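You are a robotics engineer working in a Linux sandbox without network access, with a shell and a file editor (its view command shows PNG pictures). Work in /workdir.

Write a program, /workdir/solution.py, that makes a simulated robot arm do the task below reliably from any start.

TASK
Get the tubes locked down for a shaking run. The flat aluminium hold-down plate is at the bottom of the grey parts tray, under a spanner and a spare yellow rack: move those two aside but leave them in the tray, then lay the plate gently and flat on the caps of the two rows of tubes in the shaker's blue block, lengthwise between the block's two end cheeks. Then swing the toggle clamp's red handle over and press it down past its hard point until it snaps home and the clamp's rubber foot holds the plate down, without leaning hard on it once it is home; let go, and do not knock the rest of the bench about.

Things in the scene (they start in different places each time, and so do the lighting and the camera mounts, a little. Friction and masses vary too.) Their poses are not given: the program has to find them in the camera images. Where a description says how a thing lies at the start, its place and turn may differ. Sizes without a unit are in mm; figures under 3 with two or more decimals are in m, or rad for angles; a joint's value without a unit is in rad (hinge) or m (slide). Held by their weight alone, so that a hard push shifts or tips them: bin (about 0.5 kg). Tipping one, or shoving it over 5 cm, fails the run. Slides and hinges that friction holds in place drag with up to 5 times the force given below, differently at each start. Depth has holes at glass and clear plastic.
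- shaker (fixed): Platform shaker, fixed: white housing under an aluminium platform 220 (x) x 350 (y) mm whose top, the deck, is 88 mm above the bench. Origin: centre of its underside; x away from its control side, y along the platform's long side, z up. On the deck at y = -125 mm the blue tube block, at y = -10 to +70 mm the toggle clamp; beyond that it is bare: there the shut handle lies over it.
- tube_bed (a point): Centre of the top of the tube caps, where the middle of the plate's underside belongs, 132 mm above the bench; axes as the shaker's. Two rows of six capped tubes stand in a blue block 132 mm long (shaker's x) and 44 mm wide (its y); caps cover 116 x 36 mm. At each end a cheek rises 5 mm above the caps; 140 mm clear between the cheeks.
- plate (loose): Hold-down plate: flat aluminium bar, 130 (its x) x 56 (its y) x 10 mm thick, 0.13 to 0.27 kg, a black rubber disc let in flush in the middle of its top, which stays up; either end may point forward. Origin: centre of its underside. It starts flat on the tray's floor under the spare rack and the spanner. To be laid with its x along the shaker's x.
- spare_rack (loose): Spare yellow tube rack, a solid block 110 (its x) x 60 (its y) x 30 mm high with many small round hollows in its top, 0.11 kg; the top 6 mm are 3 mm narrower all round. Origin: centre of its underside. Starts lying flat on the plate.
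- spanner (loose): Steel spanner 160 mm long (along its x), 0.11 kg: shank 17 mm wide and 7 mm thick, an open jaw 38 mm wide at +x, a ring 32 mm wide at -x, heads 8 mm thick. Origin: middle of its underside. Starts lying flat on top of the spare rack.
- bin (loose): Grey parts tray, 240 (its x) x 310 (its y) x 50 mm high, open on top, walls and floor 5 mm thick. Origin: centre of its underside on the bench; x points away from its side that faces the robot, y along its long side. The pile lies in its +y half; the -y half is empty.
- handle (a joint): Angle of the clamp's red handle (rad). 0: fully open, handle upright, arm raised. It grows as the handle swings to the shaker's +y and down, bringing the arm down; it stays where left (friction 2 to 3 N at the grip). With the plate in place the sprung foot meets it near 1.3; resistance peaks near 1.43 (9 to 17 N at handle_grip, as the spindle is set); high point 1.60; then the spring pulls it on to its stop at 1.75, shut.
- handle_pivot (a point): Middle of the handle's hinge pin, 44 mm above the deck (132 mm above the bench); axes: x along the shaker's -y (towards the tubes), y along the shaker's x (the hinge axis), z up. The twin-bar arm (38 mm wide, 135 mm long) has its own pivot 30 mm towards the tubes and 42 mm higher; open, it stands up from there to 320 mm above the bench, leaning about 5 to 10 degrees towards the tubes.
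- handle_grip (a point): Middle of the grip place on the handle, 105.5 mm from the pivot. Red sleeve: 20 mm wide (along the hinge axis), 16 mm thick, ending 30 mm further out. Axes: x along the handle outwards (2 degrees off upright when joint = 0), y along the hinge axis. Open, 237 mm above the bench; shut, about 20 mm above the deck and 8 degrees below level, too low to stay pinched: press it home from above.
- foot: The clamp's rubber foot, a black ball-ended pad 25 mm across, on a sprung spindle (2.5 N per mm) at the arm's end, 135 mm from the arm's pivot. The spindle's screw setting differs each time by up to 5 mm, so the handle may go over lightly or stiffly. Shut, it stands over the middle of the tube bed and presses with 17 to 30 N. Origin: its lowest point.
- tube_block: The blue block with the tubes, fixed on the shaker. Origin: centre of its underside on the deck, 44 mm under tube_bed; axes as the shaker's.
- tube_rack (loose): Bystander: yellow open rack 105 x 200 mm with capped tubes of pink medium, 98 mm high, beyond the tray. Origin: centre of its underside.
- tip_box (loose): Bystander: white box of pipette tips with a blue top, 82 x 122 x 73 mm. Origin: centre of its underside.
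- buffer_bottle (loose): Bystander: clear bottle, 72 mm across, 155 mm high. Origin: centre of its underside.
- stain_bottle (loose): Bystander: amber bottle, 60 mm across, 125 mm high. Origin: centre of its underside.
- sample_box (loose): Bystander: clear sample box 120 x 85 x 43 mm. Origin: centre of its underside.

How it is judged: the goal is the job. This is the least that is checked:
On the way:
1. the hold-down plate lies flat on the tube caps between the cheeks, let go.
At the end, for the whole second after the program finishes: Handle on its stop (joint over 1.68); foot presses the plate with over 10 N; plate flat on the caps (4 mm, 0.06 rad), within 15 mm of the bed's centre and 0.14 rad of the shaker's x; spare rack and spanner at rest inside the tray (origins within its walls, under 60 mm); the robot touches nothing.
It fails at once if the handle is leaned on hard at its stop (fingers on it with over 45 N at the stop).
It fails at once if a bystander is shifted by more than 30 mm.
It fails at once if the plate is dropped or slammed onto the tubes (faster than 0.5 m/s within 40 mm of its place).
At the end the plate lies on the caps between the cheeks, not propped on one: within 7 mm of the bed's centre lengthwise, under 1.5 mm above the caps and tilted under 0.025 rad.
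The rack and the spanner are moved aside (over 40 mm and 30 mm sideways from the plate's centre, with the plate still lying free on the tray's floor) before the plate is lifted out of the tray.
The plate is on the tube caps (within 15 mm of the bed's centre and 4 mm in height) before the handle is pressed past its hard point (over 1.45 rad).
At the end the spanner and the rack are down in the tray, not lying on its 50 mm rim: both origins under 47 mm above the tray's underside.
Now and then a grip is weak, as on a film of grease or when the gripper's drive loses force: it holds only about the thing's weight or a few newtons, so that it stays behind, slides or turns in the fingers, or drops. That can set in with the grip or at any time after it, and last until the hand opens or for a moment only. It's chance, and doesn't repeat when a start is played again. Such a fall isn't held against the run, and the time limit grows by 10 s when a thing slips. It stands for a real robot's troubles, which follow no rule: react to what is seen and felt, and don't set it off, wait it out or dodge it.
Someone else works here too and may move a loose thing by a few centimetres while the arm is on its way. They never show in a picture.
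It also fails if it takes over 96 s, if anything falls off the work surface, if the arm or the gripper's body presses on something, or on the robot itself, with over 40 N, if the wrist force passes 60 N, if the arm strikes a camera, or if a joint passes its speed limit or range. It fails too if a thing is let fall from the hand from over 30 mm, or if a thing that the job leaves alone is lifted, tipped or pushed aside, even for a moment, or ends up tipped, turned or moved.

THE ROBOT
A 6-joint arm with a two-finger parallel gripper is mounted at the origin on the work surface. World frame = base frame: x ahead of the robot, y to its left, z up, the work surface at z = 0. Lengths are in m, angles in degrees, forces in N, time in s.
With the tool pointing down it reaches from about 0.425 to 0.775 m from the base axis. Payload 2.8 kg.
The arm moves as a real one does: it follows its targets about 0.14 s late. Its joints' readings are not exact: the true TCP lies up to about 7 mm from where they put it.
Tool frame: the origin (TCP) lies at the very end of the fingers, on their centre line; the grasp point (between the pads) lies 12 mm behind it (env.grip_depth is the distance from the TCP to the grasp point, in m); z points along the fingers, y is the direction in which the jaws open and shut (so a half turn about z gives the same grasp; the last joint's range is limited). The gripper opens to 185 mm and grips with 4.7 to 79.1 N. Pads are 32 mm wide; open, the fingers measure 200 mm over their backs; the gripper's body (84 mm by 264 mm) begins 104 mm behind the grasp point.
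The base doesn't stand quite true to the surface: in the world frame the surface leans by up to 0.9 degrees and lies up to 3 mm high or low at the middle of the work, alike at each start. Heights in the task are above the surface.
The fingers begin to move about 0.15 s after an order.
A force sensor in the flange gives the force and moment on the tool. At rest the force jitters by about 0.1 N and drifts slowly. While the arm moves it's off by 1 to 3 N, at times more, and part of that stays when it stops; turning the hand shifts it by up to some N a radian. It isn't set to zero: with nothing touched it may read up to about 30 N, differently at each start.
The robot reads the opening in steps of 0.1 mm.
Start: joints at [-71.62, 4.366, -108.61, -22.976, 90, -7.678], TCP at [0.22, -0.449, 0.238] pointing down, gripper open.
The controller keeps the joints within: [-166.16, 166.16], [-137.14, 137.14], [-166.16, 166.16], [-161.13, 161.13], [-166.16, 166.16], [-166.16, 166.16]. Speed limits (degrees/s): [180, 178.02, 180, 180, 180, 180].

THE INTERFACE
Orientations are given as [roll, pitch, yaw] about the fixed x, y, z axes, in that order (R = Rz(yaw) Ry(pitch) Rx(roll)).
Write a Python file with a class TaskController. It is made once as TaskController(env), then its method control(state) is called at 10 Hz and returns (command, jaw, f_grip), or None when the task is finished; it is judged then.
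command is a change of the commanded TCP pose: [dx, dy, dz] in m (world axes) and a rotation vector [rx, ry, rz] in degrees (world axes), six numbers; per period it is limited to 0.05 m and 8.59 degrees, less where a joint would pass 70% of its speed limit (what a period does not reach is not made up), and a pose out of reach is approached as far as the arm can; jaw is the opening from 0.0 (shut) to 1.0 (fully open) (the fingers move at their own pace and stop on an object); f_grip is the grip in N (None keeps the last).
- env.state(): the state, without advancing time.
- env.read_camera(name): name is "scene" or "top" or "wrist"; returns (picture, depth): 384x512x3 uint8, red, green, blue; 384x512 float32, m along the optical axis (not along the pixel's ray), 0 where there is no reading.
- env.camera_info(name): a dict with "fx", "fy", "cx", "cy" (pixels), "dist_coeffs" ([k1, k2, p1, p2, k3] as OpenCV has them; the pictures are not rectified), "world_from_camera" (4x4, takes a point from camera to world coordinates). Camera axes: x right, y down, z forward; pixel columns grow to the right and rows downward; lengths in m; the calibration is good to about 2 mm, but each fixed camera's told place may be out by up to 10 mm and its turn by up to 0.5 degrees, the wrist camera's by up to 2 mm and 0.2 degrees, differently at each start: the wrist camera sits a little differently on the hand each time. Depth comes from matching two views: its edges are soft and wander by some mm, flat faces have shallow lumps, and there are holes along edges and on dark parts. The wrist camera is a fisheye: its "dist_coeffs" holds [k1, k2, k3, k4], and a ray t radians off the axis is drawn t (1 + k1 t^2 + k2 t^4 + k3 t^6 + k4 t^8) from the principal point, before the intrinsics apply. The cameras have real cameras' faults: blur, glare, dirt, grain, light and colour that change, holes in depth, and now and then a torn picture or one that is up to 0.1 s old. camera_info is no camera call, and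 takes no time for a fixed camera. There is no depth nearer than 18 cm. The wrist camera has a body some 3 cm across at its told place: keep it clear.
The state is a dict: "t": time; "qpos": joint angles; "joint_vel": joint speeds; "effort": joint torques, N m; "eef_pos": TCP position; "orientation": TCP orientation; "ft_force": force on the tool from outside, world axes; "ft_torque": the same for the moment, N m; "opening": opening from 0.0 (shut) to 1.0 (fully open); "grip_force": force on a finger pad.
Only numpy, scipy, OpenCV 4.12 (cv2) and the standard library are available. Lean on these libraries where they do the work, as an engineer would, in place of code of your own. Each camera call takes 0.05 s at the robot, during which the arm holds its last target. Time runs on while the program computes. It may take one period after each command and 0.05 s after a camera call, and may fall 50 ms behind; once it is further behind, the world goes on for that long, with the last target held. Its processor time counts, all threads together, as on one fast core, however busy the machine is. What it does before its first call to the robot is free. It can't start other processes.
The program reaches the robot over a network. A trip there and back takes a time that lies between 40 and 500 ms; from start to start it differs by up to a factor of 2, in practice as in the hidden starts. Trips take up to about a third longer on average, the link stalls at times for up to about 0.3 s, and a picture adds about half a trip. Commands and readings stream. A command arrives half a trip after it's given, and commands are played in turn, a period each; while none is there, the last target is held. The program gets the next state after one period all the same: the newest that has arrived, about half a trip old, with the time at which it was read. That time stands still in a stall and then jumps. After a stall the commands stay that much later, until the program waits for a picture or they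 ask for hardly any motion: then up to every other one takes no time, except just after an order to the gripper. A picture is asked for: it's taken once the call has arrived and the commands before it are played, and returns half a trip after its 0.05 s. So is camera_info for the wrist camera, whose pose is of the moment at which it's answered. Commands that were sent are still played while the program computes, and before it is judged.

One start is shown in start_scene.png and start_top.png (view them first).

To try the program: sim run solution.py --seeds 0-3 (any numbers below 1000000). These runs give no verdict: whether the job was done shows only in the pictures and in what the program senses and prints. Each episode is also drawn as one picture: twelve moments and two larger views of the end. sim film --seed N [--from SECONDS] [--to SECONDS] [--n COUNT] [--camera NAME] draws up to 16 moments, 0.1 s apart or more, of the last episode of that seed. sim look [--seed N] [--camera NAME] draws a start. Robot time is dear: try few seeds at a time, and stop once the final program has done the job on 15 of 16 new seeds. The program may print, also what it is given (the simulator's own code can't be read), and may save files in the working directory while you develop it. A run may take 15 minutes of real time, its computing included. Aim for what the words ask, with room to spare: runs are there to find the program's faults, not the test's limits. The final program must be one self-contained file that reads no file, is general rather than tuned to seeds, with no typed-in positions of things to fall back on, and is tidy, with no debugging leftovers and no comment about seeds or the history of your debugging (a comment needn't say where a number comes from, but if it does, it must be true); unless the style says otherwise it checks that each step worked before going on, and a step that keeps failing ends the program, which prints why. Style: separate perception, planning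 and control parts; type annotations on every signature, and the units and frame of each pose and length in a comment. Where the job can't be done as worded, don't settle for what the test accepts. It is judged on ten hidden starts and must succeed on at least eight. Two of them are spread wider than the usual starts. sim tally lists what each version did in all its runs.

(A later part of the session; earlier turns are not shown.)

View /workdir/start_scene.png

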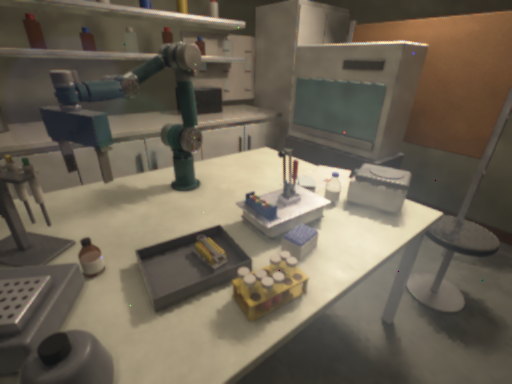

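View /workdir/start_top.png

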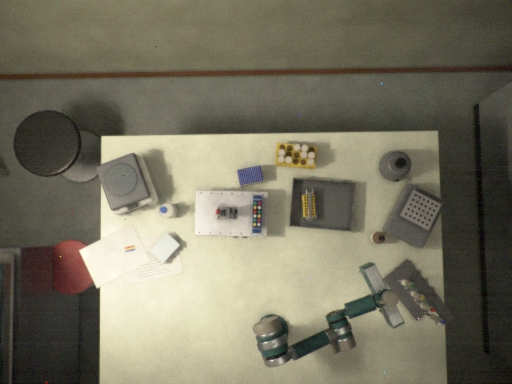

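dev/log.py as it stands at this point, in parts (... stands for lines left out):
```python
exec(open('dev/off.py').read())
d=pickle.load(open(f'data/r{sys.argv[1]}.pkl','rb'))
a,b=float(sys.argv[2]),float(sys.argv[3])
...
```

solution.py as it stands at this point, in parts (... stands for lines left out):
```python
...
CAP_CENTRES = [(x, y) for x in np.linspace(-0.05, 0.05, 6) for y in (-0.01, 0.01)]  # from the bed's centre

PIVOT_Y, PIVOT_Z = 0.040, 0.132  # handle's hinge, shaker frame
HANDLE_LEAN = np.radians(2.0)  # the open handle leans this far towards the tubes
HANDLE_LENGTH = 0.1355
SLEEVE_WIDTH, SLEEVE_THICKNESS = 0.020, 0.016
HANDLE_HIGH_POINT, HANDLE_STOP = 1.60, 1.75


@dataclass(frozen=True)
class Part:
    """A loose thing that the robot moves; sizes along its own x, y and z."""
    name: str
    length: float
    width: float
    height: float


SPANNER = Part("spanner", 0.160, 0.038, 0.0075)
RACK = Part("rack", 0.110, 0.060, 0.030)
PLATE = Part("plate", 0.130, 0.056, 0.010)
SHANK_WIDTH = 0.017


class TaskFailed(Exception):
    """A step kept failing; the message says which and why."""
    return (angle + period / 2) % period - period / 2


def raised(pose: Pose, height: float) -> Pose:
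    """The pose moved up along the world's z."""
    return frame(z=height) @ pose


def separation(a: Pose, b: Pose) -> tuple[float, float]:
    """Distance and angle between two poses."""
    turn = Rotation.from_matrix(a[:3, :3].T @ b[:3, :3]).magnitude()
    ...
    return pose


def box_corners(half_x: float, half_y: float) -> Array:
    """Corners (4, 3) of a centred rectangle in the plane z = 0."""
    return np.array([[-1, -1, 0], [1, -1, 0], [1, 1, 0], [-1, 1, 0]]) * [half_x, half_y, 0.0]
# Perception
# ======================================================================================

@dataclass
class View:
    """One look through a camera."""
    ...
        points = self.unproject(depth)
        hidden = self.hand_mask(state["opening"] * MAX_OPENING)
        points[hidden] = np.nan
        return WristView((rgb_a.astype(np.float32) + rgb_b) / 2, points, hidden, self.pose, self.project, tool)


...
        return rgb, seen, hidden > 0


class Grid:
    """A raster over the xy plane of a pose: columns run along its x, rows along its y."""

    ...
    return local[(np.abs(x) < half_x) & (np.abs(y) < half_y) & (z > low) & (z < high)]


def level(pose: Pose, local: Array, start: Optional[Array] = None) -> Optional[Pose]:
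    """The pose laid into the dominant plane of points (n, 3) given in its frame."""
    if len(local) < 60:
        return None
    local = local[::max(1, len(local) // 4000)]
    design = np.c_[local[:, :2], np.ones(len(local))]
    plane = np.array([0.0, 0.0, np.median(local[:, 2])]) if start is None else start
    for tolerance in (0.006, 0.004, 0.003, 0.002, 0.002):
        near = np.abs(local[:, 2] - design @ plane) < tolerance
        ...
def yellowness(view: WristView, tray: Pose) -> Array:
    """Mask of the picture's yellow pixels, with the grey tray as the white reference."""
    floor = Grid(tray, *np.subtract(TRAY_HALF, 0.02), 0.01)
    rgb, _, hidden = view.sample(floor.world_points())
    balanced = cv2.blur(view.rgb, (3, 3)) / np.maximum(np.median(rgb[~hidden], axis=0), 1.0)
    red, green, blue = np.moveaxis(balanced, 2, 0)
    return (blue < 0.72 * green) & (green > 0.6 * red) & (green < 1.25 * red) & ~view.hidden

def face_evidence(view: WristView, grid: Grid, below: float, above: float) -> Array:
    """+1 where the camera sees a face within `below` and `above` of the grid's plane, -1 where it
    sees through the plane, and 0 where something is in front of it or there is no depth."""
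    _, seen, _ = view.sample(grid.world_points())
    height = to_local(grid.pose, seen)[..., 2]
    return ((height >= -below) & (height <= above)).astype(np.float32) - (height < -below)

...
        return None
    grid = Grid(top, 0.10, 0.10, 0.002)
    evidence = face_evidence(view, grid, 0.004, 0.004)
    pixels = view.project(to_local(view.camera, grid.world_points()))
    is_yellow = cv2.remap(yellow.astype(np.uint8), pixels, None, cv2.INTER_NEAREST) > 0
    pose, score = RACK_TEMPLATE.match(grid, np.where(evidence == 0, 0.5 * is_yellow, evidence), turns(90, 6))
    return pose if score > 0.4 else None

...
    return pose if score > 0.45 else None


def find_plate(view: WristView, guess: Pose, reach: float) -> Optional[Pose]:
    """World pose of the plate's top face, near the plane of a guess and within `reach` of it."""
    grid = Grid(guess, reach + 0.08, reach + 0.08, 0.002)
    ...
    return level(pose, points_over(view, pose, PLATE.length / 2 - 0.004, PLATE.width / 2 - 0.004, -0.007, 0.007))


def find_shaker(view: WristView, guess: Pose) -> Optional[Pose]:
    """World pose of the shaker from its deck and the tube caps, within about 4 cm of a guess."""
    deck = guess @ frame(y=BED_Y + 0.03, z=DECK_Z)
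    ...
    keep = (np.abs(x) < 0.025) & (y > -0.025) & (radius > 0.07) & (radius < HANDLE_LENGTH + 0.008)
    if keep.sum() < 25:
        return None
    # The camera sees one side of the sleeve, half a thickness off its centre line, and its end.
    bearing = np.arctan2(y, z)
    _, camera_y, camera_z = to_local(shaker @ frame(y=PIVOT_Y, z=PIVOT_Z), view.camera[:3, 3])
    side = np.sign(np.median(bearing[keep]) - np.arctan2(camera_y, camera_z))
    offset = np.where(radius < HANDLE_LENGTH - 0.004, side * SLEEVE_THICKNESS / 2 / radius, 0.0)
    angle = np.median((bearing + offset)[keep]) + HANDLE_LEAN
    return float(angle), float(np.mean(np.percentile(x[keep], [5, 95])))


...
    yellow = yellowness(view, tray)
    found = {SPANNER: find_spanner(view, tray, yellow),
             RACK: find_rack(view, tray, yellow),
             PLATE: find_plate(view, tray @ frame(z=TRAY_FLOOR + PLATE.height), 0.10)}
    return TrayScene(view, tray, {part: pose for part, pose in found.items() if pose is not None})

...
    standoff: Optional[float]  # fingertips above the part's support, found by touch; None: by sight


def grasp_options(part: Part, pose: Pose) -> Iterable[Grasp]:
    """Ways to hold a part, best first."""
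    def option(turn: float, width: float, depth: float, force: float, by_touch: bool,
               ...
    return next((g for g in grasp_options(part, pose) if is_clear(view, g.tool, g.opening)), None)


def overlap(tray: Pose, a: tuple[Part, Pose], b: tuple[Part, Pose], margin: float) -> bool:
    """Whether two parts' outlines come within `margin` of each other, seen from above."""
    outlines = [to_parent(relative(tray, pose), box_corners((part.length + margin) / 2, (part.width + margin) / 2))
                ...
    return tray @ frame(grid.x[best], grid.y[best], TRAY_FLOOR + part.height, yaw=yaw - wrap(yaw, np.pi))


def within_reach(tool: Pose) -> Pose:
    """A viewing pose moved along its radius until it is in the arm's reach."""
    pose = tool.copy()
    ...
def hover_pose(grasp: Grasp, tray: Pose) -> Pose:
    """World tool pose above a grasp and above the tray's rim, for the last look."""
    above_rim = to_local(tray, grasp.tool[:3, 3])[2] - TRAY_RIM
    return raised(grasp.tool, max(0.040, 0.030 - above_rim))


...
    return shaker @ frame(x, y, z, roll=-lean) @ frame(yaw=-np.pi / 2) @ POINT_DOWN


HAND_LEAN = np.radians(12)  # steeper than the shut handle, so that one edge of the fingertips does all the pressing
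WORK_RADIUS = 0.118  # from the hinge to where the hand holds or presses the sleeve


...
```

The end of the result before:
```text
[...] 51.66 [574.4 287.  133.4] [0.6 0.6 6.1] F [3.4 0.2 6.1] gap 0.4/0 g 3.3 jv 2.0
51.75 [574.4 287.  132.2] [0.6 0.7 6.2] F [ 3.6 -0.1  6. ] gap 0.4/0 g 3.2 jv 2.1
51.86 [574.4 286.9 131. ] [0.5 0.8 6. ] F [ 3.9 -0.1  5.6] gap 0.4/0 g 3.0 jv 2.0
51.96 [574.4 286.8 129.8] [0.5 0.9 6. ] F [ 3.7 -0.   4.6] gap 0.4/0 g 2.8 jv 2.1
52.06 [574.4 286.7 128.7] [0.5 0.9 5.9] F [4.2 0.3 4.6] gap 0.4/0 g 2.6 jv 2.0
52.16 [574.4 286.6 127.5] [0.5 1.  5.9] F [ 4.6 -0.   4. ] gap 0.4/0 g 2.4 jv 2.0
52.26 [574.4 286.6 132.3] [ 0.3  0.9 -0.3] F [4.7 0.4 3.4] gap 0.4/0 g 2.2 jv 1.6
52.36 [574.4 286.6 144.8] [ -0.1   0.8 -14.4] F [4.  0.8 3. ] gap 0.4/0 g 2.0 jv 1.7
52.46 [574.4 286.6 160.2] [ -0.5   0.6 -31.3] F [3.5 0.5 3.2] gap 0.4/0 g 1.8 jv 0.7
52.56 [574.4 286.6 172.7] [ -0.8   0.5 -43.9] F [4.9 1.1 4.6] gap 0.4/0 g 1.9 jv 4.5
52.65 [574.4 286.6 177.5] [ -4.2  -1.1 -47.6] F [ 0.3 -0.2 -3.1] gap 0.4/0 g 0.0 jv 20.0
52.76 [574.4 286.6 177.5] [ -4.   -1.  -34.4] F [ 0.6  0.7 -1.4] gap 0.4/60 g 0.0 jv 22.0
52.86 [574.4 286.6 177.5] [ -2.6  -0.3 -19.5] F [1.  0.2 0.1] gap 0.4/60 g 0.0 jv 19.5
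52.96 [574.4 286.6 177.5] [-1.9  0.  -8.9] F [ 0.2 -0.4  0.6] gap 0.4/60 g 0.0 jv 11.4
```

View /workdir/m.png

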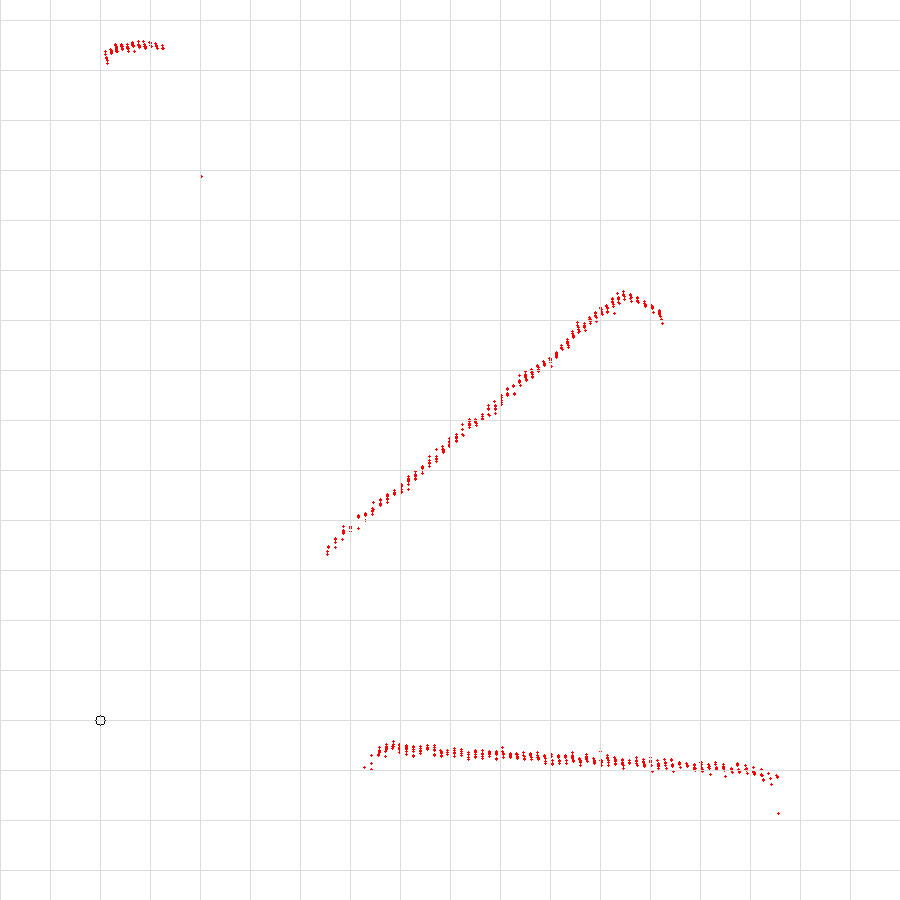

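```bash
cd /workdir; python3 - <<'E'
exec(open('dev/ed.py').read())
block("HANDLE_LEAN =","@dataclass(frozen",'''HANDLE_LEAN = np.radians(2.0)  # at joint angle 0 the sleeve leans this far towards the tubes
HANDLE_LENGTH = 0.135
SLEEVE_OFFSET = 0.010  # the sleeve's centre line passes the hinge this far on the side it swings to
SLEEVE_WIDTH, SLEEVE_THICKNESS = 0.020, 0.016
HANDLE_STOP = 1.75
OPEN_CLAMP = ((-0.022, 0.022), (-0.058, 0.058), (DECK_Z, 0.325))  # x, y, z ranges, shaker frame


''')
rep("SHANK_WIDTH = 0.017\n","SHANK_WIDTH = 0.017\nDISC_DIAMETER = 0.028  # the plate's rubber disc\n")
block("def separation","def box_corners",'''def heading_of(tool: Pose) -> float:
    """A world tool pose's yaw from the line out from the base: what the last joint has to turn."""
    return wrap(yaw_of(tool) - np.arctan2(tool[1, 3], tool[0, 3]))


def separation(a: Pose, b: Pose) -> tuple[float, float]:
    """Distance and angle between two poses."""
    turn = Rotation.from_matrix(a[:3, :3].T @ b[:3, :3]).magnitude()
    return float(np.linalg.norm(a[:3, 3] - b[:3, 3])), float(turn)


def between(a: Pose, b: Pose, share: float) -> Pose:
    """The pose `share` of the shortest way from a to b."""
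    turn = Rotation.from_matrix(b[:3, :3] @ a[:3, :3].T).as_rotvec()
    pose = np.eye(4)
    pose[:3, :3] = Rotation.from_rotvec(share * turn).as_matrix() @ a[:3, :3]
    pose[:3, 3] = a[:3, 3] + share * (b[:3, 3] - a[:3, 3])
    return pose


''')
rep("def level(pose: Pose, local: Array, start: Optional[Array] = None)","def level(pose: Pose, local: Array)")
rep("np.median(local[:, 2])]) if start is None else start","np.median(local[:, 2])])")
block("def find_plate","def find_shaker",'''def dark_discs(view: WristView) -> Iterable[tuple[Pose, Array]]:
    """World poses of dark round spots the size of the plate's rubber disc, with their pixel masks."""
    grey = cv2.GaussianBlur(view.rgb.mean(axis=2), (0, 0), 0.8)
    surround = cv2.morphologyEx(grey, cv2.MORPH_CLOSE, np.ones((33, 33), np.uint8))
    dark = ((grey < 0.6 * surround) & ~view.hidden).astype(np.uint8)
    for outline in cv2.findContours(dark, cv2.RETR_LIST, cv2.CHAIN_APPROX_NONE)[0]:
        area = cv2.contourArea(outline)
        if not 50 < area < 1000:
            continue
        centre, axes, turn = cv2.fitEllipse(outline)
        if abs(area / (np.pi / 4 * axes[0] * axes[1] + 1e-6) - 1) > 0.1 or min(axes) < 0.4 * max(axes):
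            continue
        disc, patch = (cv2.ellipse(np.zeros_like(dark), (centre, np.multiply(axes, grow), turn), 1, -1) > 0
                       for grow in (1.0, 1.8))
        points = view.points[patch & np.isfinite(view.points[..., 0])]
        if len(points) < 60:
            continue
        middle = np.median(points, axis=0)
        pose = level(frame(*middle), points - middle)
        size = (max(axes) + 1) / view.focal * np.linalg.norm(middle - view.camera[:3, 3])
        if pose is not None and abs(size - DISC_DIAMETER) < 0.007:
            yield pose, cv2.drawContours(disc.astype(np.uint8) * 0, [outline], -1, 1, -1)


def find_plate(view: WristView) -> Optional[Pose]:
    """World pose of the plate's top face, wherever it lies, found by its rubber disc."""
    for disc, mask in dark_discs(view):
        pose, score = disc, 0.0
        for yaws in (turns(90, 6), turns(3, 3)):
            grid = Grid(pose, 0.095, 0.095, 0.002)
            pose, score = PLATE_TEMPLATE.match(grid, face_evidence(view, grid, 0.004, 0.004), yaws)
            face = points_over(view, pose, PLATE.length / 2 - 0.006, PLATE.width / 2 - 0.004, -0.008, 0.008)
            levelled = level(pose, face)
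            pose = pose if levelled is None else levelled
        grid = Grid(pose, 0.035, 0.035, 0.001)
        weight = view.sample(mask.astype(np.float32), grid.world_points())
        if score > 0.45 and weight.sum() > 0:
            x, y = np.average(grid.x, weights=weight), np.average(grid.y, weights=weight)
            if np.hypot(x, y) < 0.012:
                return pose @ frame(x, y)
    return None


''')
rep("""        disc, patch = (cv2.ellipse(np.zeros_like(dark), (centre, np.multiply(axes, grow), turn), 1, -1) > 0
                       for grow in (1.0, 1.8))
""","""        patch = cv2.ellipse(np.zeros_like(dark), (centre, (1.8 * axes[0], 1.8 * axes[1]), turn), 1, -1) > 0
""")
rep("disc.astype(np.uint8) * 0","np.zeros_like(dark)")
block("@dataclass\nclass WristView","class Grid",'''@dataclass
class WristView(View):
    camera: Pose  # world
    tool: Pose  # world
    focal: float  # pixels per rad
    project: Callable[[Array], Array]  # camera-frame points to pixels

    def sample(self, picture: Array, points: Array, blend: bool = True) -> Array:
        """A float32 picture's values in the direction of world points (m, n, 3); NaN off its edge."""
        pixels = self.project(to_local(self.camera, points))
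        mode = cv2.INTER_LINEAR if blend else cv2.INTER_NEAREST
        return cv2.remap(picture, pixels, None, mode, borderValue=(np.nan,) * 3)


''')
rep("""        return WristView((rgb_a.astype(np.float32) + rgb_b) / 2, points, hidden, self.pose, self.project, tool)""",
"""        rgb = (rgb_a.astype(np.float32) + rgb_b) / 2
        return WristView(rgb, points, hidden, self.pose, tool, self.matrix[0, 0], self.project)""")
rep("""    rgb, _, hidden = view.sample(floor.world_points())
    balanced = cv2.blur(view.rgb, (3, 3)) / np.maximum(np.median(rgb[~hidden], axis=0), 1.0)
""","""    grey = np.nanmedian(view.sample(view.rgb, floor.world_points()), axis=(0, 1))
    balanced = cv2.blur(view.rgb, (3, 3)) / np.maximum(grey, 1.0)
""")
rep("""    _, seen, _ = view.sample(grid.world_points())
    height = to_local(grid.pose, seen)[..., 2]""","""    height = to_local(grid.pose, view.sample(view.points, grid.world_points(), blend=False))[..., 2]""")
rep("""    pixels = view.project(to_local(view.camera, grid.world_points()))
    is_yellow = cv2.remap(yellow.astype(np.uint8), pixels, None, cv2.INTER_NEAREST) > 0
""","""    is_yellow = view.sample(yellow.astype(np.float32), grid.world_points()) > 0.5
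""")
rep("weight = view.sample(mask.astype(np.float32), grid.world_points())","weight = np.nan_to_num(view.sample(mask.astype(np.float32), grid.world_points()))")
block("    # The camera sees one side","    return float(angle)",'''    # The camera sees the sleeve's end, and one side of it, half a thickness off its centre line.
    bearing = np.arctan2(y, z)
    _, camera_y, camera_z = to_local(shaker @ frame(y=PIVOT_Y, z=PIVOT_Z), view.camera[:3, 3])
    side = np.sign(np.arctan2(camera_y, camera_z) - np.median(bearing[keep]))
    offset = SLEEVE_OFFSET + np.where(radius < HANDLE_LENGTH - 0.004, side * SLEEVE_THICKNESS / 2, 0.0)
    angle = np.median((bearing - offset / radius)[keep]) + HANDLE_LEAN
''')
rep("find_plate(view, tray @ frame(z=TRAY_FLOOR + PLATE.height), 0.10)","find_plate(view)")
block("def grasp_options","def overlap",'''def grasp_options(part: Part, pose: Pose, tray: Pose) -> Iterable[Grasp]:
    """Ways to hold a part at a world pose, best first."""
    local = relative(tray, pose)
    flat = tilt_of(local) < FLAT_TILT
    on_floor = flat and abs(local[2, 3] - TRAY_FLOOR - part.height) < 0.003
    upright = tray @ frame(*local[:3, 3], yaw=yaw_of(local))  # the hand stays square to the bench

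    def option(by_ends: bool, depth: float, gap: float, shift: float = 0.0) -> Grasp:
        width = SHANK_WIDTH if part is SPANNER else part.length if by_ends else part.width
        depth = depth if flat else max(depth, 0.012)
        tool = upright @ frame(x=shift, z=-depth, yaw=np.pi / 2 if by_ends else 0.0) @ POINT_DOWN
        by_touch = flat if part is SPANNER else part is PLATE and on_floor
        return Grasp(part, pose, handy_flip(tool, np.radians(-70 if by_ends else -10)), width,
                     width + 2 * gap, part.grip, part.height - depth if by_touch else None)

    gaps = (0.012, 0.006)
    if part is SPANNER:
        return [option(False, part.height - 0.001, gap, shift) for gap in gaps for shift in (0.0, 0.015, -0.015)]
    end_depth = 0.020 if part is RACK else part.height - CHEEK_RISE - (0.0 if on_floor else 0.001)
    by_ends = [option(True, end_depth, gap) for gap in gaps]
    by_sides = [option(False, min(0.018, part.height - 0.001), gap) for gap in gaps]
    return by_ends + by_sides if flat or abs(local[2, 0]) < abs(local[2, 1]) else by_sides + by_ends


def handy_flip(tool: Pose, heading: float) -> Pose:
    """Of a world tool pose and its half turn, the one nearer to a heading."""
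    return tool if abs(wrap(heading_of(tool) - heading)) <= np.pi / 2 else tool @ frame(yaw=np.pi)


def is_clear(obstacles: Array, tool: Pose, opening: float) -> bool:
    """Whether the hand can come straight down to a world pose without meeting world points (n, 3)."""
    x, y, z = np.abs(local := to_local(tool, obstacles))[:, 0], np.abs(local[:, 1]), local[:, 2]
    fingers = (x < PAD_HALF_WIDTH + 0.002) & (y > opening / 2 - 0.001) & (y < opening / 2 + 0.009) & (z < -0.004)
    body = (x < BODY_HALF[0] + 0.005) & (y < BODY_HALF[1] + 0.005) & (z < 0.005 - FINGER_LENGTH)
    return np.count_nonzero(fingers | body) < 12


def plan_grasp(view: View, part: Part, pose: Pose, tray: Pose, shaker: Pose) -> Grasp:
    """The best grasp that keeps the hand off all that is in sight, and off the open clamp."""
    clamp = np.stack(np.meshgrid(*(np.linspace(*span, 16) for span in OPEN_CLAMP)), axis=-1).reshape(-1, 3)
    obstacles = np.r_[view.points[np.isfinite(view.points[..., 0])], to_parent(shaker, clamp)]
    for grasp in grasp_options(part, pose, tray):
        if is_clear(obstacles, grasp.tool, grasp.opening):
            return grasp
    raise TaskFailed(f"there is no room for the hand round the {part.name}")


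''')
rep("""    x, y, z = np.abs(local := to_local(tool, obstacles))[:, 0], np.abs(local[:, 1]), local[:, 2]
""","""    x, y, z = to_local(tool, obstacles).T
    x, y = np.abs(x), np.abs(y)
""")
rep("def grasp_options(part: Part, pose: Pose, tray: Pose) -> Iterable[Grasp]","def grasp_options(part: Part, pose: Pose, tray: Pose) -> list[Grasp]")
rep("@dataclass\nclass Grasp:","""FLAT_TILT = np.radians(6)  # a part that leans more than this is propped on something
HAND_LEAN = np.radians(12)  # steeper than the shut handle, so that one edge of the fingertips does all the pressing
WORK_RADIUS = 0.118  # along the handle from the hinge to where the hand holds or presses it


@dataclass
class Grasp:""")
rep("    height: float\n\n","    height: float\n    grip: float  # N\n\n")
rep("0.038, 0.0075)","0.038, 0.0075, 35.0)"); rep("0.060, 0.030)","0.060, 0.030, 35.0)"); rep("0.056, 0.010)","0.056, 0.010, 55.0)")
rep("return raised(grasp.tool, max(0.040, 0.030 - above_rim))","return raised(grasp.tool, max(0.045, 0.045 - above_rim))")
block("HAND_LEAN = np.radians(12)  # steeper than the shut handle, so that one edge of the fingertips does all the pressing\nWORK_RADIUS = 0.118  # from the hinge","",'''def is_seated(shaker: Pose, plate: Pose) -> bool:
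    """Whether the plate lies flat on the caps, between the cheeks and square to them."""
    local = relative(shaker @ frame(y=BED_Y, z=BED_Z + PLATE.height), plate)
    return bool(np.all(np.abs(local[:3, 3]) < (0.006, 0.008, 0.003))
                and abs(wrap(yaw_of(local), np.pi)) < 0.08 and tilt_of(local) < 0.022)


def handle_tool(shaker: Pose, x: float, angle: float, pressing: bool) -> Pose:
    """World tool pose at a joint angle of the handle, whose sleeve is at `x` in the shaker frame:
    with the sleeve between the pads, or with the outer edge of the shut fingertips on its back."""
    direction = angle - HANDLE_LEAN
    outward = np.array([np.sin(direction), np.cos(direction)])  # shaker y, z
    onward = np.array([outward[1], -outward[0]])
    offset = SLEEVE_OFFSET - (SLEEVE_THICKNESS / 2 if pressing else 0.0)
    point = np.array([PIVOT_Y, PIVOT_Z]) + WORK_RADIUS * outward + offset * onward
    return shaker_tool(shaker, x, *point, HAND_LEAN) @ (frame(x=PAD_HALF_WIDTH) if pressing else frame(z=0.014))


def eased(duration: float) -> Array:
    """Shares of the way, one a period, of a move with a smooth start and end."""
    count = max(1, int(np.ceil(duration / PERIOD)))
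    return (1 - np.cos(np.pi * np.arange(1, count + 1) / count)) / 2


# ======================================================================================
# Control
# ======================================================================================

Condition = Callable[[], bool]


def never() -> bool:
    return False


class Arm:
    """Motion primitives. Each is a generator that gives one command per period; those that take
    a `stop` condition return True if it cut them short."""
    SPEED, ACCELERATION = 0.40, 1.3  # m/s, m/s^2
    TURN_RATE = np.radians(80)  # rad/s
    CREEP = 0.005  # m/s, when contact is expected
    MAX_LEAD = 0.003  # of the target over the arm while creeping; the arm pushes about 10 N per mm

    def __init__(self, state: State) -> None:
        self.state = state
        self.target = tool_pose(state)  # world pose last commanded
        self.opening = MAX_OPENING  # last commanded
        self.grip_force = 30.0
        self.force_zero = np.zeros(3)
        self.fingers_moving = False

    def update(self, state: State) -> None:
        if state["t"] > self.state["t"]:
            speed = abs(state["opening"] - self.state["opening"]) * MAX_OPENING / (state["t"] - self.state["t"])
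            self.fingers_moving = speed > 0.01
        self.state = state

    @property
    def pose(self) -> Pose:
        """Measured world pose of the tool."""
        return tool_pose(self.state)

    @property
    def gap(self) -> float:
        """Measured distance between the pads."""
        return self.state["opening"] * MAX_OPENING

    @property
    def force(self) -> Array:
        """Outside force on the tool since the last tare, world axes."""
        return np.asarray(self.state["ft_force"]) - self.force_zero

    def tare(self) -> None:
        self.force_zero = np.array(self.state["ft_force"])

    def step(self, pose: Pose) -> Command:
        """The command that moves the target to a nearby world pose."""
        turn = Rotation.from_matrix(pose[:3, :3] @ self.target[:3, :3].T).as_rotvec(degrees=True)
        change = np.r_[pose[:3, 3] - self.target[:3, 3], turn]
        self.target = pose
        return change, float(np.clip(self.opening / MAX_OPENING, 0.0, 1.0)), self.grip_force

    def follow(self, poses: Iterable[Pose], stop: Condition = never) -> Steps:
        """Go through world poses, one a period."""
        for pose in poses:
            yield self.step(pose)
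            if stop():
                return True
        return False

    def wait(self, seconds: float, stop: Condition = never) -> Steps:
        return (yield from self.follow([self.target] * round(seconds / PERIOD), stop))

    def move(self, goal: Pose, speed: float = SPEED, stop: Condition = never) -> Steps:
        """Straight to a world pose, with a smooth start and end."""
        swing = heading_of(goal) - heading_of(self.target)
        if abs(swing) > np.radians(150):  # the short way round may cross the last joint's limit
            yield from self.move(self.target @ frame(yaw=-swing / 2))
        start = self.target
        distance, angle = separation(start, goal)
        duration = np.pi / 2 * max(distance / speed, angle / self.TURN_RATE, np.sqrt(2 * distance / self.ACCELERATION))
        return (yield from self.follow((between(start, goal, s) for s in eased(duration)), stop))

    def rise_to(self, height: float, stop: Condition = never) -> Steps:
        """Straight up to a world z, unless already above it."""
        rise = height - self.target[2, 3]
        return rise > 0.001 and (yield from self.move(raised(self.target, rise), stop=stop))

    def settle(self, stop: Condition = never) -> Steps:
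        """Wait until the arm and the fingers have come to rest."""
        def at_rest() -> bool:
            distance, angle = separation(self.pose, self.target)
            return distance < 0.003 and angle < 0.006 and not self.fingers_moving \\
                and np.abs(self.state["joint_vel"]).max() < 1.0

        yield from self.wait(1.5, lambda: stop() or at_rest())
        return stop()

    def set_gap(self, opening: float, force: Optional[float] = None) -> Steps:
        """Move the fingers and wait until they are there or have stopped on something."""
        self.opening, self.grip_force = opening, force or self.grip_force
        start = self.gap

        def done() -> bool:
            return abs(self.gap - opening) < 0.002 or (abs(self.gap - start) > 0.001 and not self.fingers_moving)

        yield from self.wait(2.0, done)

    def creep(self, poses: Iterable[Pose], stop: Condition) -> Steps:
        """Go down through closely spaced world poses, never far ahead of the arm, which bounds
        the force however late the readings come."""
        def caught_up() -> bool:
            return self.pose[2, 3] - self.target[2, 3] < self.MAX_LEAD

        for pose in poses:
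            yield self.step(pose)
            if not stop() and not caught_up():
                yield from self.wait(0.6, lambda: stop() or caught_up())
            if stop():
                return True
        return (yield from self.wait(0.4, stop))

    def lower(self, goal: Pose, slow_zone: float) -> Steps:
        """Go down to a world pose, creeping from `slow_zone` above it to as far below it, until
        something is felt. Returns how far above the goal that was, or None if nothing was felt."""
        def bumped() -> bool:
            return self.force[2] > 8.0

        def touched() -> bool:
            return self.force[2] > 3.0

        self.tare()
        felt = (yield from self.move(raised(goal, slow_zone), 0.09, bumped)) or (yield from self.settle(bumped))
        if not felt and slow_zone > 0:
            self.tare()
            heights = np.arange(slow_zone, -slow_zone - 0.001, -self.CREEP * PERIOD)[1:]
            felt = yield from self.creep((raised(goal, h) for h in heights), touched)
        if not felt:
            return None
        height = self.pose[2, 3]
        yield self.step(raised(self.target, np.clip(height - self.target[2, 3], 0.0, 0.045)))
        return height - goal[2, 3]


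class TaskController:
    """Runs the job step by step, and checks each step by sight or touch before the next."""
    SLOW_ZONE = 0.004  # how far a height may be from where it was seen
    SWING_TO = 1.0  # handle angle up to which it is swung in a pinch

    def __init__(self, env: Any) -> None:
        self.top, self.scene = Camera(env, "top"), Camera(env, "scene")
        self.wrist = WristCamera(env)
        self.arm = Arm(env.state())
        self.tray = self.shaker = np.eye(4)  # world; set by find_stations
        self.pile = np.eye(4)  # where the plate lies or is thought to, tray frame
        self.steps = self.job()

    def control(self, state: State) -> Optional[Command]:
        self.arm.update(state)
        return next(self.steps, None)

    def report(self, message: str) -> None:
        print(f"[{self.arm.state['t']:5.1f} s] {message}")

    def job(self) -> Steps:
        try:
            self.find_stations()
            yield from self.uncover_plate()
            yield from self.measure_shaker()
            yield from self.lay_plate()
            yield from self.shut_clamp()
            self.report("done")
        except TaskFailed as failure:
            self.report(f"giving up: {failure}")
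        yield from self.arm.wait(0.2)

    # ---- looking ---------------------------------------------------------------------

    def find_stations(self) -> None:
        for _ in range(5):
            shaker, tray = spot_shaker(self.top.look()), spot_tray(self.scene.look())
            if shaker is not None and tray is not None:
                self.shaker, self.tray = shaker, tray
                return
        raise TaskFailed("the fixed cameras do not show the shaker and the tray")

    def observe(self, find: Callable[[WristView], Any], tries: int = 3) -> Steps:
        """Come to rest and look until `find` gives something. Returns that, or None, and the view."""
        yield from self.arm.settle()
        for _ in range(tries):
            view = self.wrist.look()
            found = find(view)
            yield from self.arm.wait(PERIOD)
            if found is not None:
                break
        return found, view

    def tray_overview(self) -> Pose:
        """World tool pose from which the whole tray is in sight."""
        return within_reach(self.tray @ frame(-0.04, 0.02, 0.19) @ POINT_DOWN)

    def bed_overview(self) -> Pose:
        """World tool pose from which the tube bed and the near half of the tray are in sight."""
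        return shaker_tool(self.shaker, 0.0, BED_Y - 0.020, BED_Z + 0.050)

    def look_into_tray(self) -> Steps:
        """Returns a TrayScene, seen from here or else from higher up."""
        scene, _ = yield from self.observe(lambda view: survey_tray(view, self.tray), 2)
        if scene is None:
            yield from self.travel(self.tray_overview())
            scene, _ = yield from self.observe(lambda view: survey_tray(view, self.tray))
        if scene is None:
            raise TaskFailed("cannot make out the tray")
        self.tray = scene.tray
        rack = scene.parts.get(RACK)
        if PLATE in scene.parts:
            self.pile = relative(self.tray, scene.parts[PLATE])
        elif rack is not None and relative(self.tray, rack)[2, 3] > TRAY_FLOOR + RACK.height + 0.8 * PLATE.height:
            self.pile = relative(self.tray, rack)
        return scene

    def look_for_plate(self) -> Steps:
        """Returns the plate's world pose and the view it was seen in, from here or from further off."""
        plate, view = yield from self.observe(find_plate, 2)
        for pose in (raised(self.bed_overview(), 0.05), self.tray_overview()):
            if plate is None:
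                yield from self.travel(pose)
                plate, view = yield from self.observe(find_plate, 2)
        if plate is None:
            raise TaskFailed("the plate is not to be seen with its rubber disc up")
        return plate, view

    # ---- moving, picking and placing -------------------------------------------------

    def travel(self, goal: Pose, opening: Optional[float] = None) -> Steps:
        """Up, across and down to a world tool pose, over the tubes if either end is outside the
        tray. The fingers go to `opening` on the way across."""
        arm = self.arm
        height = goal[2, 3]
        if not (over_tray(self.tray, arm.target) and over_tray(self.tray, goal)):
            height = max(height, arm.target[2, 3], self.shaker[2, 3] + BED_Z + 0.035)
        yield from arm.rise_to(height)
        arm.opening = arm.opening if opening is None else opening
        if height > goal[2, 3] + 0.003:
            yield from arm.move(raised(goal, height - goal[2, 3]))
        yield from arm.move(goal)

    def go_over(self, grasp: Grasp) -> Steps:
        """Move above a grasp. Returns True if the hand was there already, so the last look holds."""
        hover = hover_pose(grasp, self.tray)
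        distance, angle = separation(self.arm.target, hover)
        if distance < 0.020 and angle < 0.2:
            self.arm.opening = grasp.opening
            yield from self.arm.move(hover)
            return True
        yield from self.travel(hover, grasp.opening)
        return False

    def holds(self, grasp: Grasp) -> bool:
        return abs(self.arm.gap - grasp.width) < 0.005

    def pick(self, grasp: Grasp) -> Steps:
        """From above a grasp: go down, grip and lift a little. Returns the world tool pose at
        which the part was gripped, or None, with the hand open and up again."""
        arm, name = self.arm, grasp.part.name
        hover = arm.target
        yield from arm.set_gap(grasp.opening)
        yield from arm.settle()
        if grasp.standoff is None:
            blocked = (yield from arm.lower(grasp.tool, 0.0)) is not None
        else:
            height = yield from arm.lower(raised(grasp.tool, -grasp.standoff), self.SLOW_ZONE)
            blocked = height is not None and height > self.SLOW_ZONE
            if not blocked:
                yield from arm.move(raised(grasp.tool, height or 0.0))
                yield from arm.wait(0.2)
                yield from arm.settle()
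        if blocked:
            self.report(f"the fingers met something on the way down to the {name}")
        else:
            yield from arm.set_gap(0.0, grasp.force)
            gripped_at = arm.target
            if self.holds(grasp):
                yield from arm.move(raised(gripped_at, 0.016))
                return gripped_at
            self.report(f"the fingers stopped at {1000 * arm.gap:.0f} mm, not on the {name}")
            yield from arm.set_gap(grasp.opening)
        yield from arm.move(hover)
        return None

    def carry(self, grasp: Grasp, goal: Pose, height: float) -> Steps:
        """Carry at a world z, set down by touch at a world tool pose and let go."""
        arm = self.arm
        height = max(height, arm.target[2, 3])

        def lost() -> bool:
            return not self.holds(grasp)

        if not ((yield from arm.rise_to(height, lost))
                or (yield from arm.move(raised(goal, height - goal[2, 3]), 0.30, lost))
                or (yield from arm.settle(lost))):
            rest = yield from arm.lower(goal, self.SLOW_ZONE)
            print("   rest", rest)
        if lost():
            self.report(f"the {grasp.part.name} slipped out of the fingers")
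        yield from arm.set_gap(grasp.opening)

    def move_to_free_floor(self, scene: TrayScene, grasp: Grasp) -> Steps:
        """From above a grasp: take the part to a free place on the tray's floor."""
        spot = plan_spot(scene, grasp, self.tray @ self.pile)
        gripped_at = yield from self.pick(grasp)
        if gripped_at is None:
            return
        goal = setting_down_pose(spot, relative(grasp.part_pose, gripped_at))
        tops = [pose[2, 3] for pose in scene.parts.values() if pose is not grasp.part_pose]
        if not over_tray(self.tray, gripped_at):
            tops.append(self.shaker[2, 3] + BED_Z + 0.015)
        hang = goal[2, 3] - spot[2, 3] + grasp.part.height  # fingertips above the part's underside
        yield from self.carry(grasp, goal, max(tops, default=0.0) + hang + 0.012)

    # ---- the job ---------------------------------------------------------------------

    def uncover_plate(self) -> Steps:
        """Move the spanner and the rack aside until the plate is seen lying free."""
        self.arm.opening = 0.06
        yield from self.arm.move(self.tray_overview())
        for _ in range(16):
            scene = yield from self.look_into_tray()
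            part = part_in_the_way(scene, self.tray @ self.pile)
            if part is None and PLATE in scene.parts:
                self.report("the plate lies free")
                return
            if part is None:
                yield from self.travel(self.tray_overview())
                continue
            grasp = plan_grasp(scene.view, part, scene.parts[part], self.tray, self.shaker)
            if (yield from self.go_over(grasp)):
                self.report(f"moving the {part.name} aside")
                yield from self.move_to_free_floor(scene, grasp)
                if part is SPANNER and RACK in scene.parts:
                    following = grasp_options(RACK, scene.parts[RACK], self.tray)[0]
                else:
                    following = grasp_options(PLATE, self.tray @ self.pile, self.tray)[0]
                yield from self.travel(hover_pose(following, self.tray), following.opening)
        raise TaskFailed("the plate is still not free after many tries")

    def measure_shaker(self) -> Steps:
        """Locate the tube bed closely, from almost where the hand will lay the plate."""
        for _ in range(3):
            yield from self.travel(self.bed_overview(), MAX_OPENING)
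            shaker, _ = yield from self.observe(lambda view: find_shaker(view, self.shaker))
            if shaker is None:
                break
            shift, _ = separation(shaker, self.shaker)
            self.shaker = shaker
            if shift < 0.025:
                return
        raise TaskFailed("cannot make out the tube caps")

    def lay_plate(self) -> Steps:
        """Bring the plate, from wherever it lies, onto the caps until it is seen seated there."""
        expected = grasp_options(PLATE, self.tray @ self.pile, self.tray)[0]
        yield from self.travel(hover_pose(expected, self.tray), expected.opening)
        for _ in range(14):
            plate, view = yield from self.look_for_plate()
            print("   plate", relative(self.shaker @ frame(y=BED_Y, z=BED_Z + PLATE.height), plate)[:3, 3], tilt_of(relative(self.shaker, plate)))
            if is_seated(self.shaker, plate):
                self.report("the plate lies on the caps")
                return
            grasp = plan_grasp(view, PLATE, plate, self.tray, self.shaker)
            if not (yield from self.go_over(grasp)):
                continue
            if grasp.width == PLATE.length and tilt_of(relative(self.tray, plate)) < FLAT_TILT:
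                self.report("taking the plate to the tubes")
                yield from self.take_plate_to_bed(grasp)
            else:
                self.report("laying the plate out in the tray for a better grip")
                scene = survey_tray(view, self.tray) or TrayScene(view, self.tray, {})
                yield from self.move_to_free_floor(scene, grasp)
                yield from self.arm.rise_to(self.tray[2, 3] + TRAY_RIM + 0.045)
        raise TaskFailed("the plate is still not on the caps after many tries")

    def take_plate_to_bed(self, grasp: Grasp) -> Steps:
        """From above a grasp by the plate's ends: lay it on the caps and back off to look."""
        arm = self.arm
        hover = arm.target
        gripped_at = yield from self.pick(grasp)
        if gripped_at is None:
            return
        # Seeing the plate in the hand with the camera that saw the bed cancels that camera's mounting error.
        plate, view = yield from self.observe(find_plate, 2)
        held = None if plate is None else relative(view.tool @ POINT_DOWN, plate)
        print("   held", None if held is None else (held[:3, 3], tilt_of(held)))
        if held is None or tilt_of(held) > 0.07 or held[2, 3] < 0.001 or abs(held[0, 3]) > 0.012:
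            self.report("the plate does not sit well in the fingers")
            yield from self.carry(grasp, gripped_at, 0.0)
            yield from arm.move(hover)
            return
        goal = shaker_tool(self.shaker, 0.0, BED_Y, BED_Z + PLATE.height) @ POINT_DOWN @ frame(*-held[:3, 3]) @ POINT_DOWN
        yield from self.carry(grasp, goal, goal[2, 3] + 0.022)
        yield from self.travel(self.bed_overview())

    def shut_clamp(self) -> Steps:
        """Swing the handle over and press it home, until it is seen on its stop."""
        arm = self.arm
        yield from self.travel(raised(handle_tool(self.shaker, 0.0, 0.0, False), 0.030))
        for _ in range(7):
            handle, _ = yield from self.observe(lambda view: find_handle(view, self.shaker))
            if handle is None:
                raise TaskFailed("cannot make out the clamp's handle")
            angle, x = handle
            self.report(f"the handle stands at {angle:.3f} rad")
            if angle > HANDLE_STOP - 0.035:
                return
            if angle < self.SWING_TO - 0.25:
                yield from self.swing_handle(angle, x)
            else:
                yield from self.press_handle(angle, x)
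            yield from arm.move(raised(arm.target, 0.055))
        raise TaskFailed("the handle is still not on its stop after many tries")

    def swing_handle(self, start: float, x: float) -> Steps:
        """Pinch the sleeve lightly, so that it can turn between the pads, and lead it over."""
        arm = self.arm
        pinch = handle_tool(self.shaker, x, start, False)
        arm.opening = SLEEVE_WIDTH + 0.030
        yield from arm.move(raised(pinch, max(0.030, arm.target[2, 3] - pinch[2, 3])))
        yield from arm.move(pinch)
        yield from arm.set_gap(arm.opening)
        yield from arm.settle()
        arm.tare()
        yield from arm.set_gap(0.0, 16.0)

        def amiss() -> bool:
            return abs(arm.gap - SLEEVE_WIDTH) > 0.005 or np.linalg.norm(arm.force) > 40.0

        angles = start + (self.SWING_TO - start) * eased(2.2)
        if (yield from arm.follow((handle_tool(self.shaker, x, a, False) for a in angles), amiss)):
            self.report("the handle did not come along")
        else:
            yield from arm.settle(amiss)
        yield from arm.set_gap(SLEEVE_WIDTH + 0.050)

    def press_handle(self, start: float, x: float) -> Steps:
        """Push the sleeve down with the shut fingertips, and creep the last bit until the stop is felt."""
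        arm = self.arm

        def path(angles: Array) -> Iterable[Pose]:
            return (handle_tool(self.shaker, x, a, True) for a in angles)

        start, near_stop = start - 0.10, HANDLE_STOP - 0.045
        yield from arm.set_gap(0.0, 20.0)
        yield from arm.move(handle_tool(self.shaker, x, start, True))
        yield from arm.settle()
        arm.tare()

        def overloaded() -> bool:
            return np.linalg.norm(arm.force) > 38.0

        angles = start + (near_stop - start) * eased(0.8 + 2.5 * (near_stop - start))
        if not ((yield from arm.follow(path(angles), overloaded)) or (yield from arm.settle(overloaded))):
            drag = max(arm.force[2], 0.0)
            angles = np.arange(near_stop, HANDLE_STOP + 0.04, arm.CREEP * PERIOD / WORK_RADIUS)
            felt = yield from arm.creep(path(angles), lambda: arm.force[2] > drag + 4.0)
            print("   drag", drag, felt, arm.force)
        yield arm.step(raised(arm.target, 0.005))
        arm.opening = SLEEVE_WIDTH + 0.050
''')
rep("def within_reach",'''def setting_down_pose(spot: Pose, held: Pose) -> Pose:
    """World tool pose that lays a part at a world pose, given the tool in the part's frame. For a
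    part gripped aslant the hand leans by 30 degrees at most; the rest it settles when let go."""
    tool = spot @ held
    lean = tilt_of(tool @ POINT_DOWN)
    upright = frame(*tool[:3, 3], yaw=yaw_of(tool)) @ POINT_DOWN
    return between(upright, tool, min(1.0, np.radians(30) / max(lean, 1e-6)))


def over_tray(tray: Pose, pose: Pose) -> bool:
    """Whether a world pose is within the tray's walls, seen from above."""
    return bool(np.all(np.abs(relative(tray, pose)[:2, 3]) < np.subtract(TRAY_HALF, 0.02)))


def within_reach''')
rep("""        arm.opening = SLEEVE_WIDTH + 0.050
""","""        yield from arm.move(raised(arm.target, 0.010))
        arm.opening = SLEEVE_WIDTH + 0.050
""")
save()
E
cat > dev/t2.py <<'E'
exec(open('dev/off.py').read())
for n in sys.argv[1:]:
  d,fx,V=load(n); scores.clear()
  print(n,fmt(S.spot_tray(fx['scene'])),fmt(S.spot_shaker(fx['top'])),scores,'final',fmt(V[-1].tray),fmt(V[-1].shaker))
  for v in V:
    scores.clear(); t=time.time()
    if S.over_tray(v.tray,v.tool):
        sc=S.survey_tray(v,v.tray); r=(fmt(sc.tray),{p.name[:2]:fmt(q,sc.tray) for p,q in sc.parts.items()}) if sc else None
    elif S.to_local(v.shaker,v.tool[:3,3])[1]<-0.05:
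        p=S.find_plate(v); r=('plate',fmt(p,v.shaker),'shaker',fmt(S.find_shaker(v,v.shaker)))
    else: r=S.find_handle(v,v.shaker)
    print('%.1f'%v.t,r,' '.join('%s%.2f'%(a[:2],b) for a,b in scores),'%.2fs'%(time.time()-t))
E
python3 dev/t2.py 7465
```

```text
7465 (456.3 -208.1 0.0 yaw 3.4 tilt 0.0) (549.9 149.4 0.0 yaw -10.9 tilt 0.0) [('TRAY', 0.46), ('DECK', 0.84)] final (467.2 -208.6 2.1 yaw 4.2 tilt 1.2) (549.6 146.9 3.4 yaw -10.6 tilt 1.2)
2.4 ('(465.8 -210.6 3.8 yaw 4.4 tilt 1.0)', {'sp': '(16.2 60.5 52.2 yaw -24.6 tilt 0.3)', 'ra': '(7.8 64.3 45.2 yaw -22.7 tilt 0.2)'}) TR0.53 SP0.61 SP0.75 RA0.66 PL0.46 PL0.48 PL0.37 PL0.37 0.70s
4.1 ('(465.3 -209.6 1.7 yaw 4.2 tilt 0.9)', {'sp': '(16.9 60.1 51.9 yaw -23.9 tilt 0.3)'}) TR0.48 SP0.56 SP0.62 RA0.37 PL0.38 PL0.39 0.81s
14.9 ('(467.9 -208.5 2.6 yaw 4.4 tilt 1.2)', {'sp': '(3.3 -20.5 12.1 yaw -0.2 tilt 0.1)', 'ra': '(10.6 61.2 45.2 yaw -22.7 tilt 0.7)'}) TR0.58 SP0.80 SP0.78 RA0.83 0.58s
23.4 ('(467.6 -208.6 2.6 yaw 4.4 tilt 1.2)', {'sp': '(3.7 -20.2 11.9 yaw -0.2 tilt 0.0)', 'ra': '(4.8 -86.6 35.1 yaw 0.1 tilt 0.2)', 'pl': '(2.8 70.6 15.3 yaw -14.4 tilt 0.2)'}) TR0.59 SP0.80 SP0.79 RA0.83 PL0.33 PL0.33 PL0.77 PL0.77 0.65s
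25.7 ('plate', '(-28.6 -296.5 17.5 yaw 0.5 tilt 1.4)', 'shaker', '(549.6 146.9 3.4 yaw -10.6 tilt 1.2)') PL0.36 PL0.43 PL0.44 PL0.44 PL0.78 PL0.78 CA0.55 0.34s
28.1 ('(467.2 -208.6 2.1 yaw 4.2 tilt 1.2)', {'sp': '(3.5 -20.2 11.9 yaw -0.2 tilt 0.2)', 'ra': '(5.6 -85.9 35.1 yaw -0.1 tilt 0.3)', 'pl': '(2.1 70.9 15.0 yaw -14.8 tilt 0.2)'}) TR0.59 SP0.78 SP0.77 RA0.86 PL0.42 PL0.42 PL0.79 PL0.81 0.56s
33.7 None TR0.22 0.09s
39.1 ('plate', '(2.2 -124.8 142.6 yaw 0.7 tilt 0.1)', 'shaker', 'None') PL0.69 PL0.68 CA0.13 0.13s
41.2 (0.010495127596431193, 0.0008997233482004497)  0.00s
46.8 (0.9129001673575786, 0.0013516195407619475)  0.00s
53.8 (1.6692710479980495, 0.0008633635743345467)  0.00s
```

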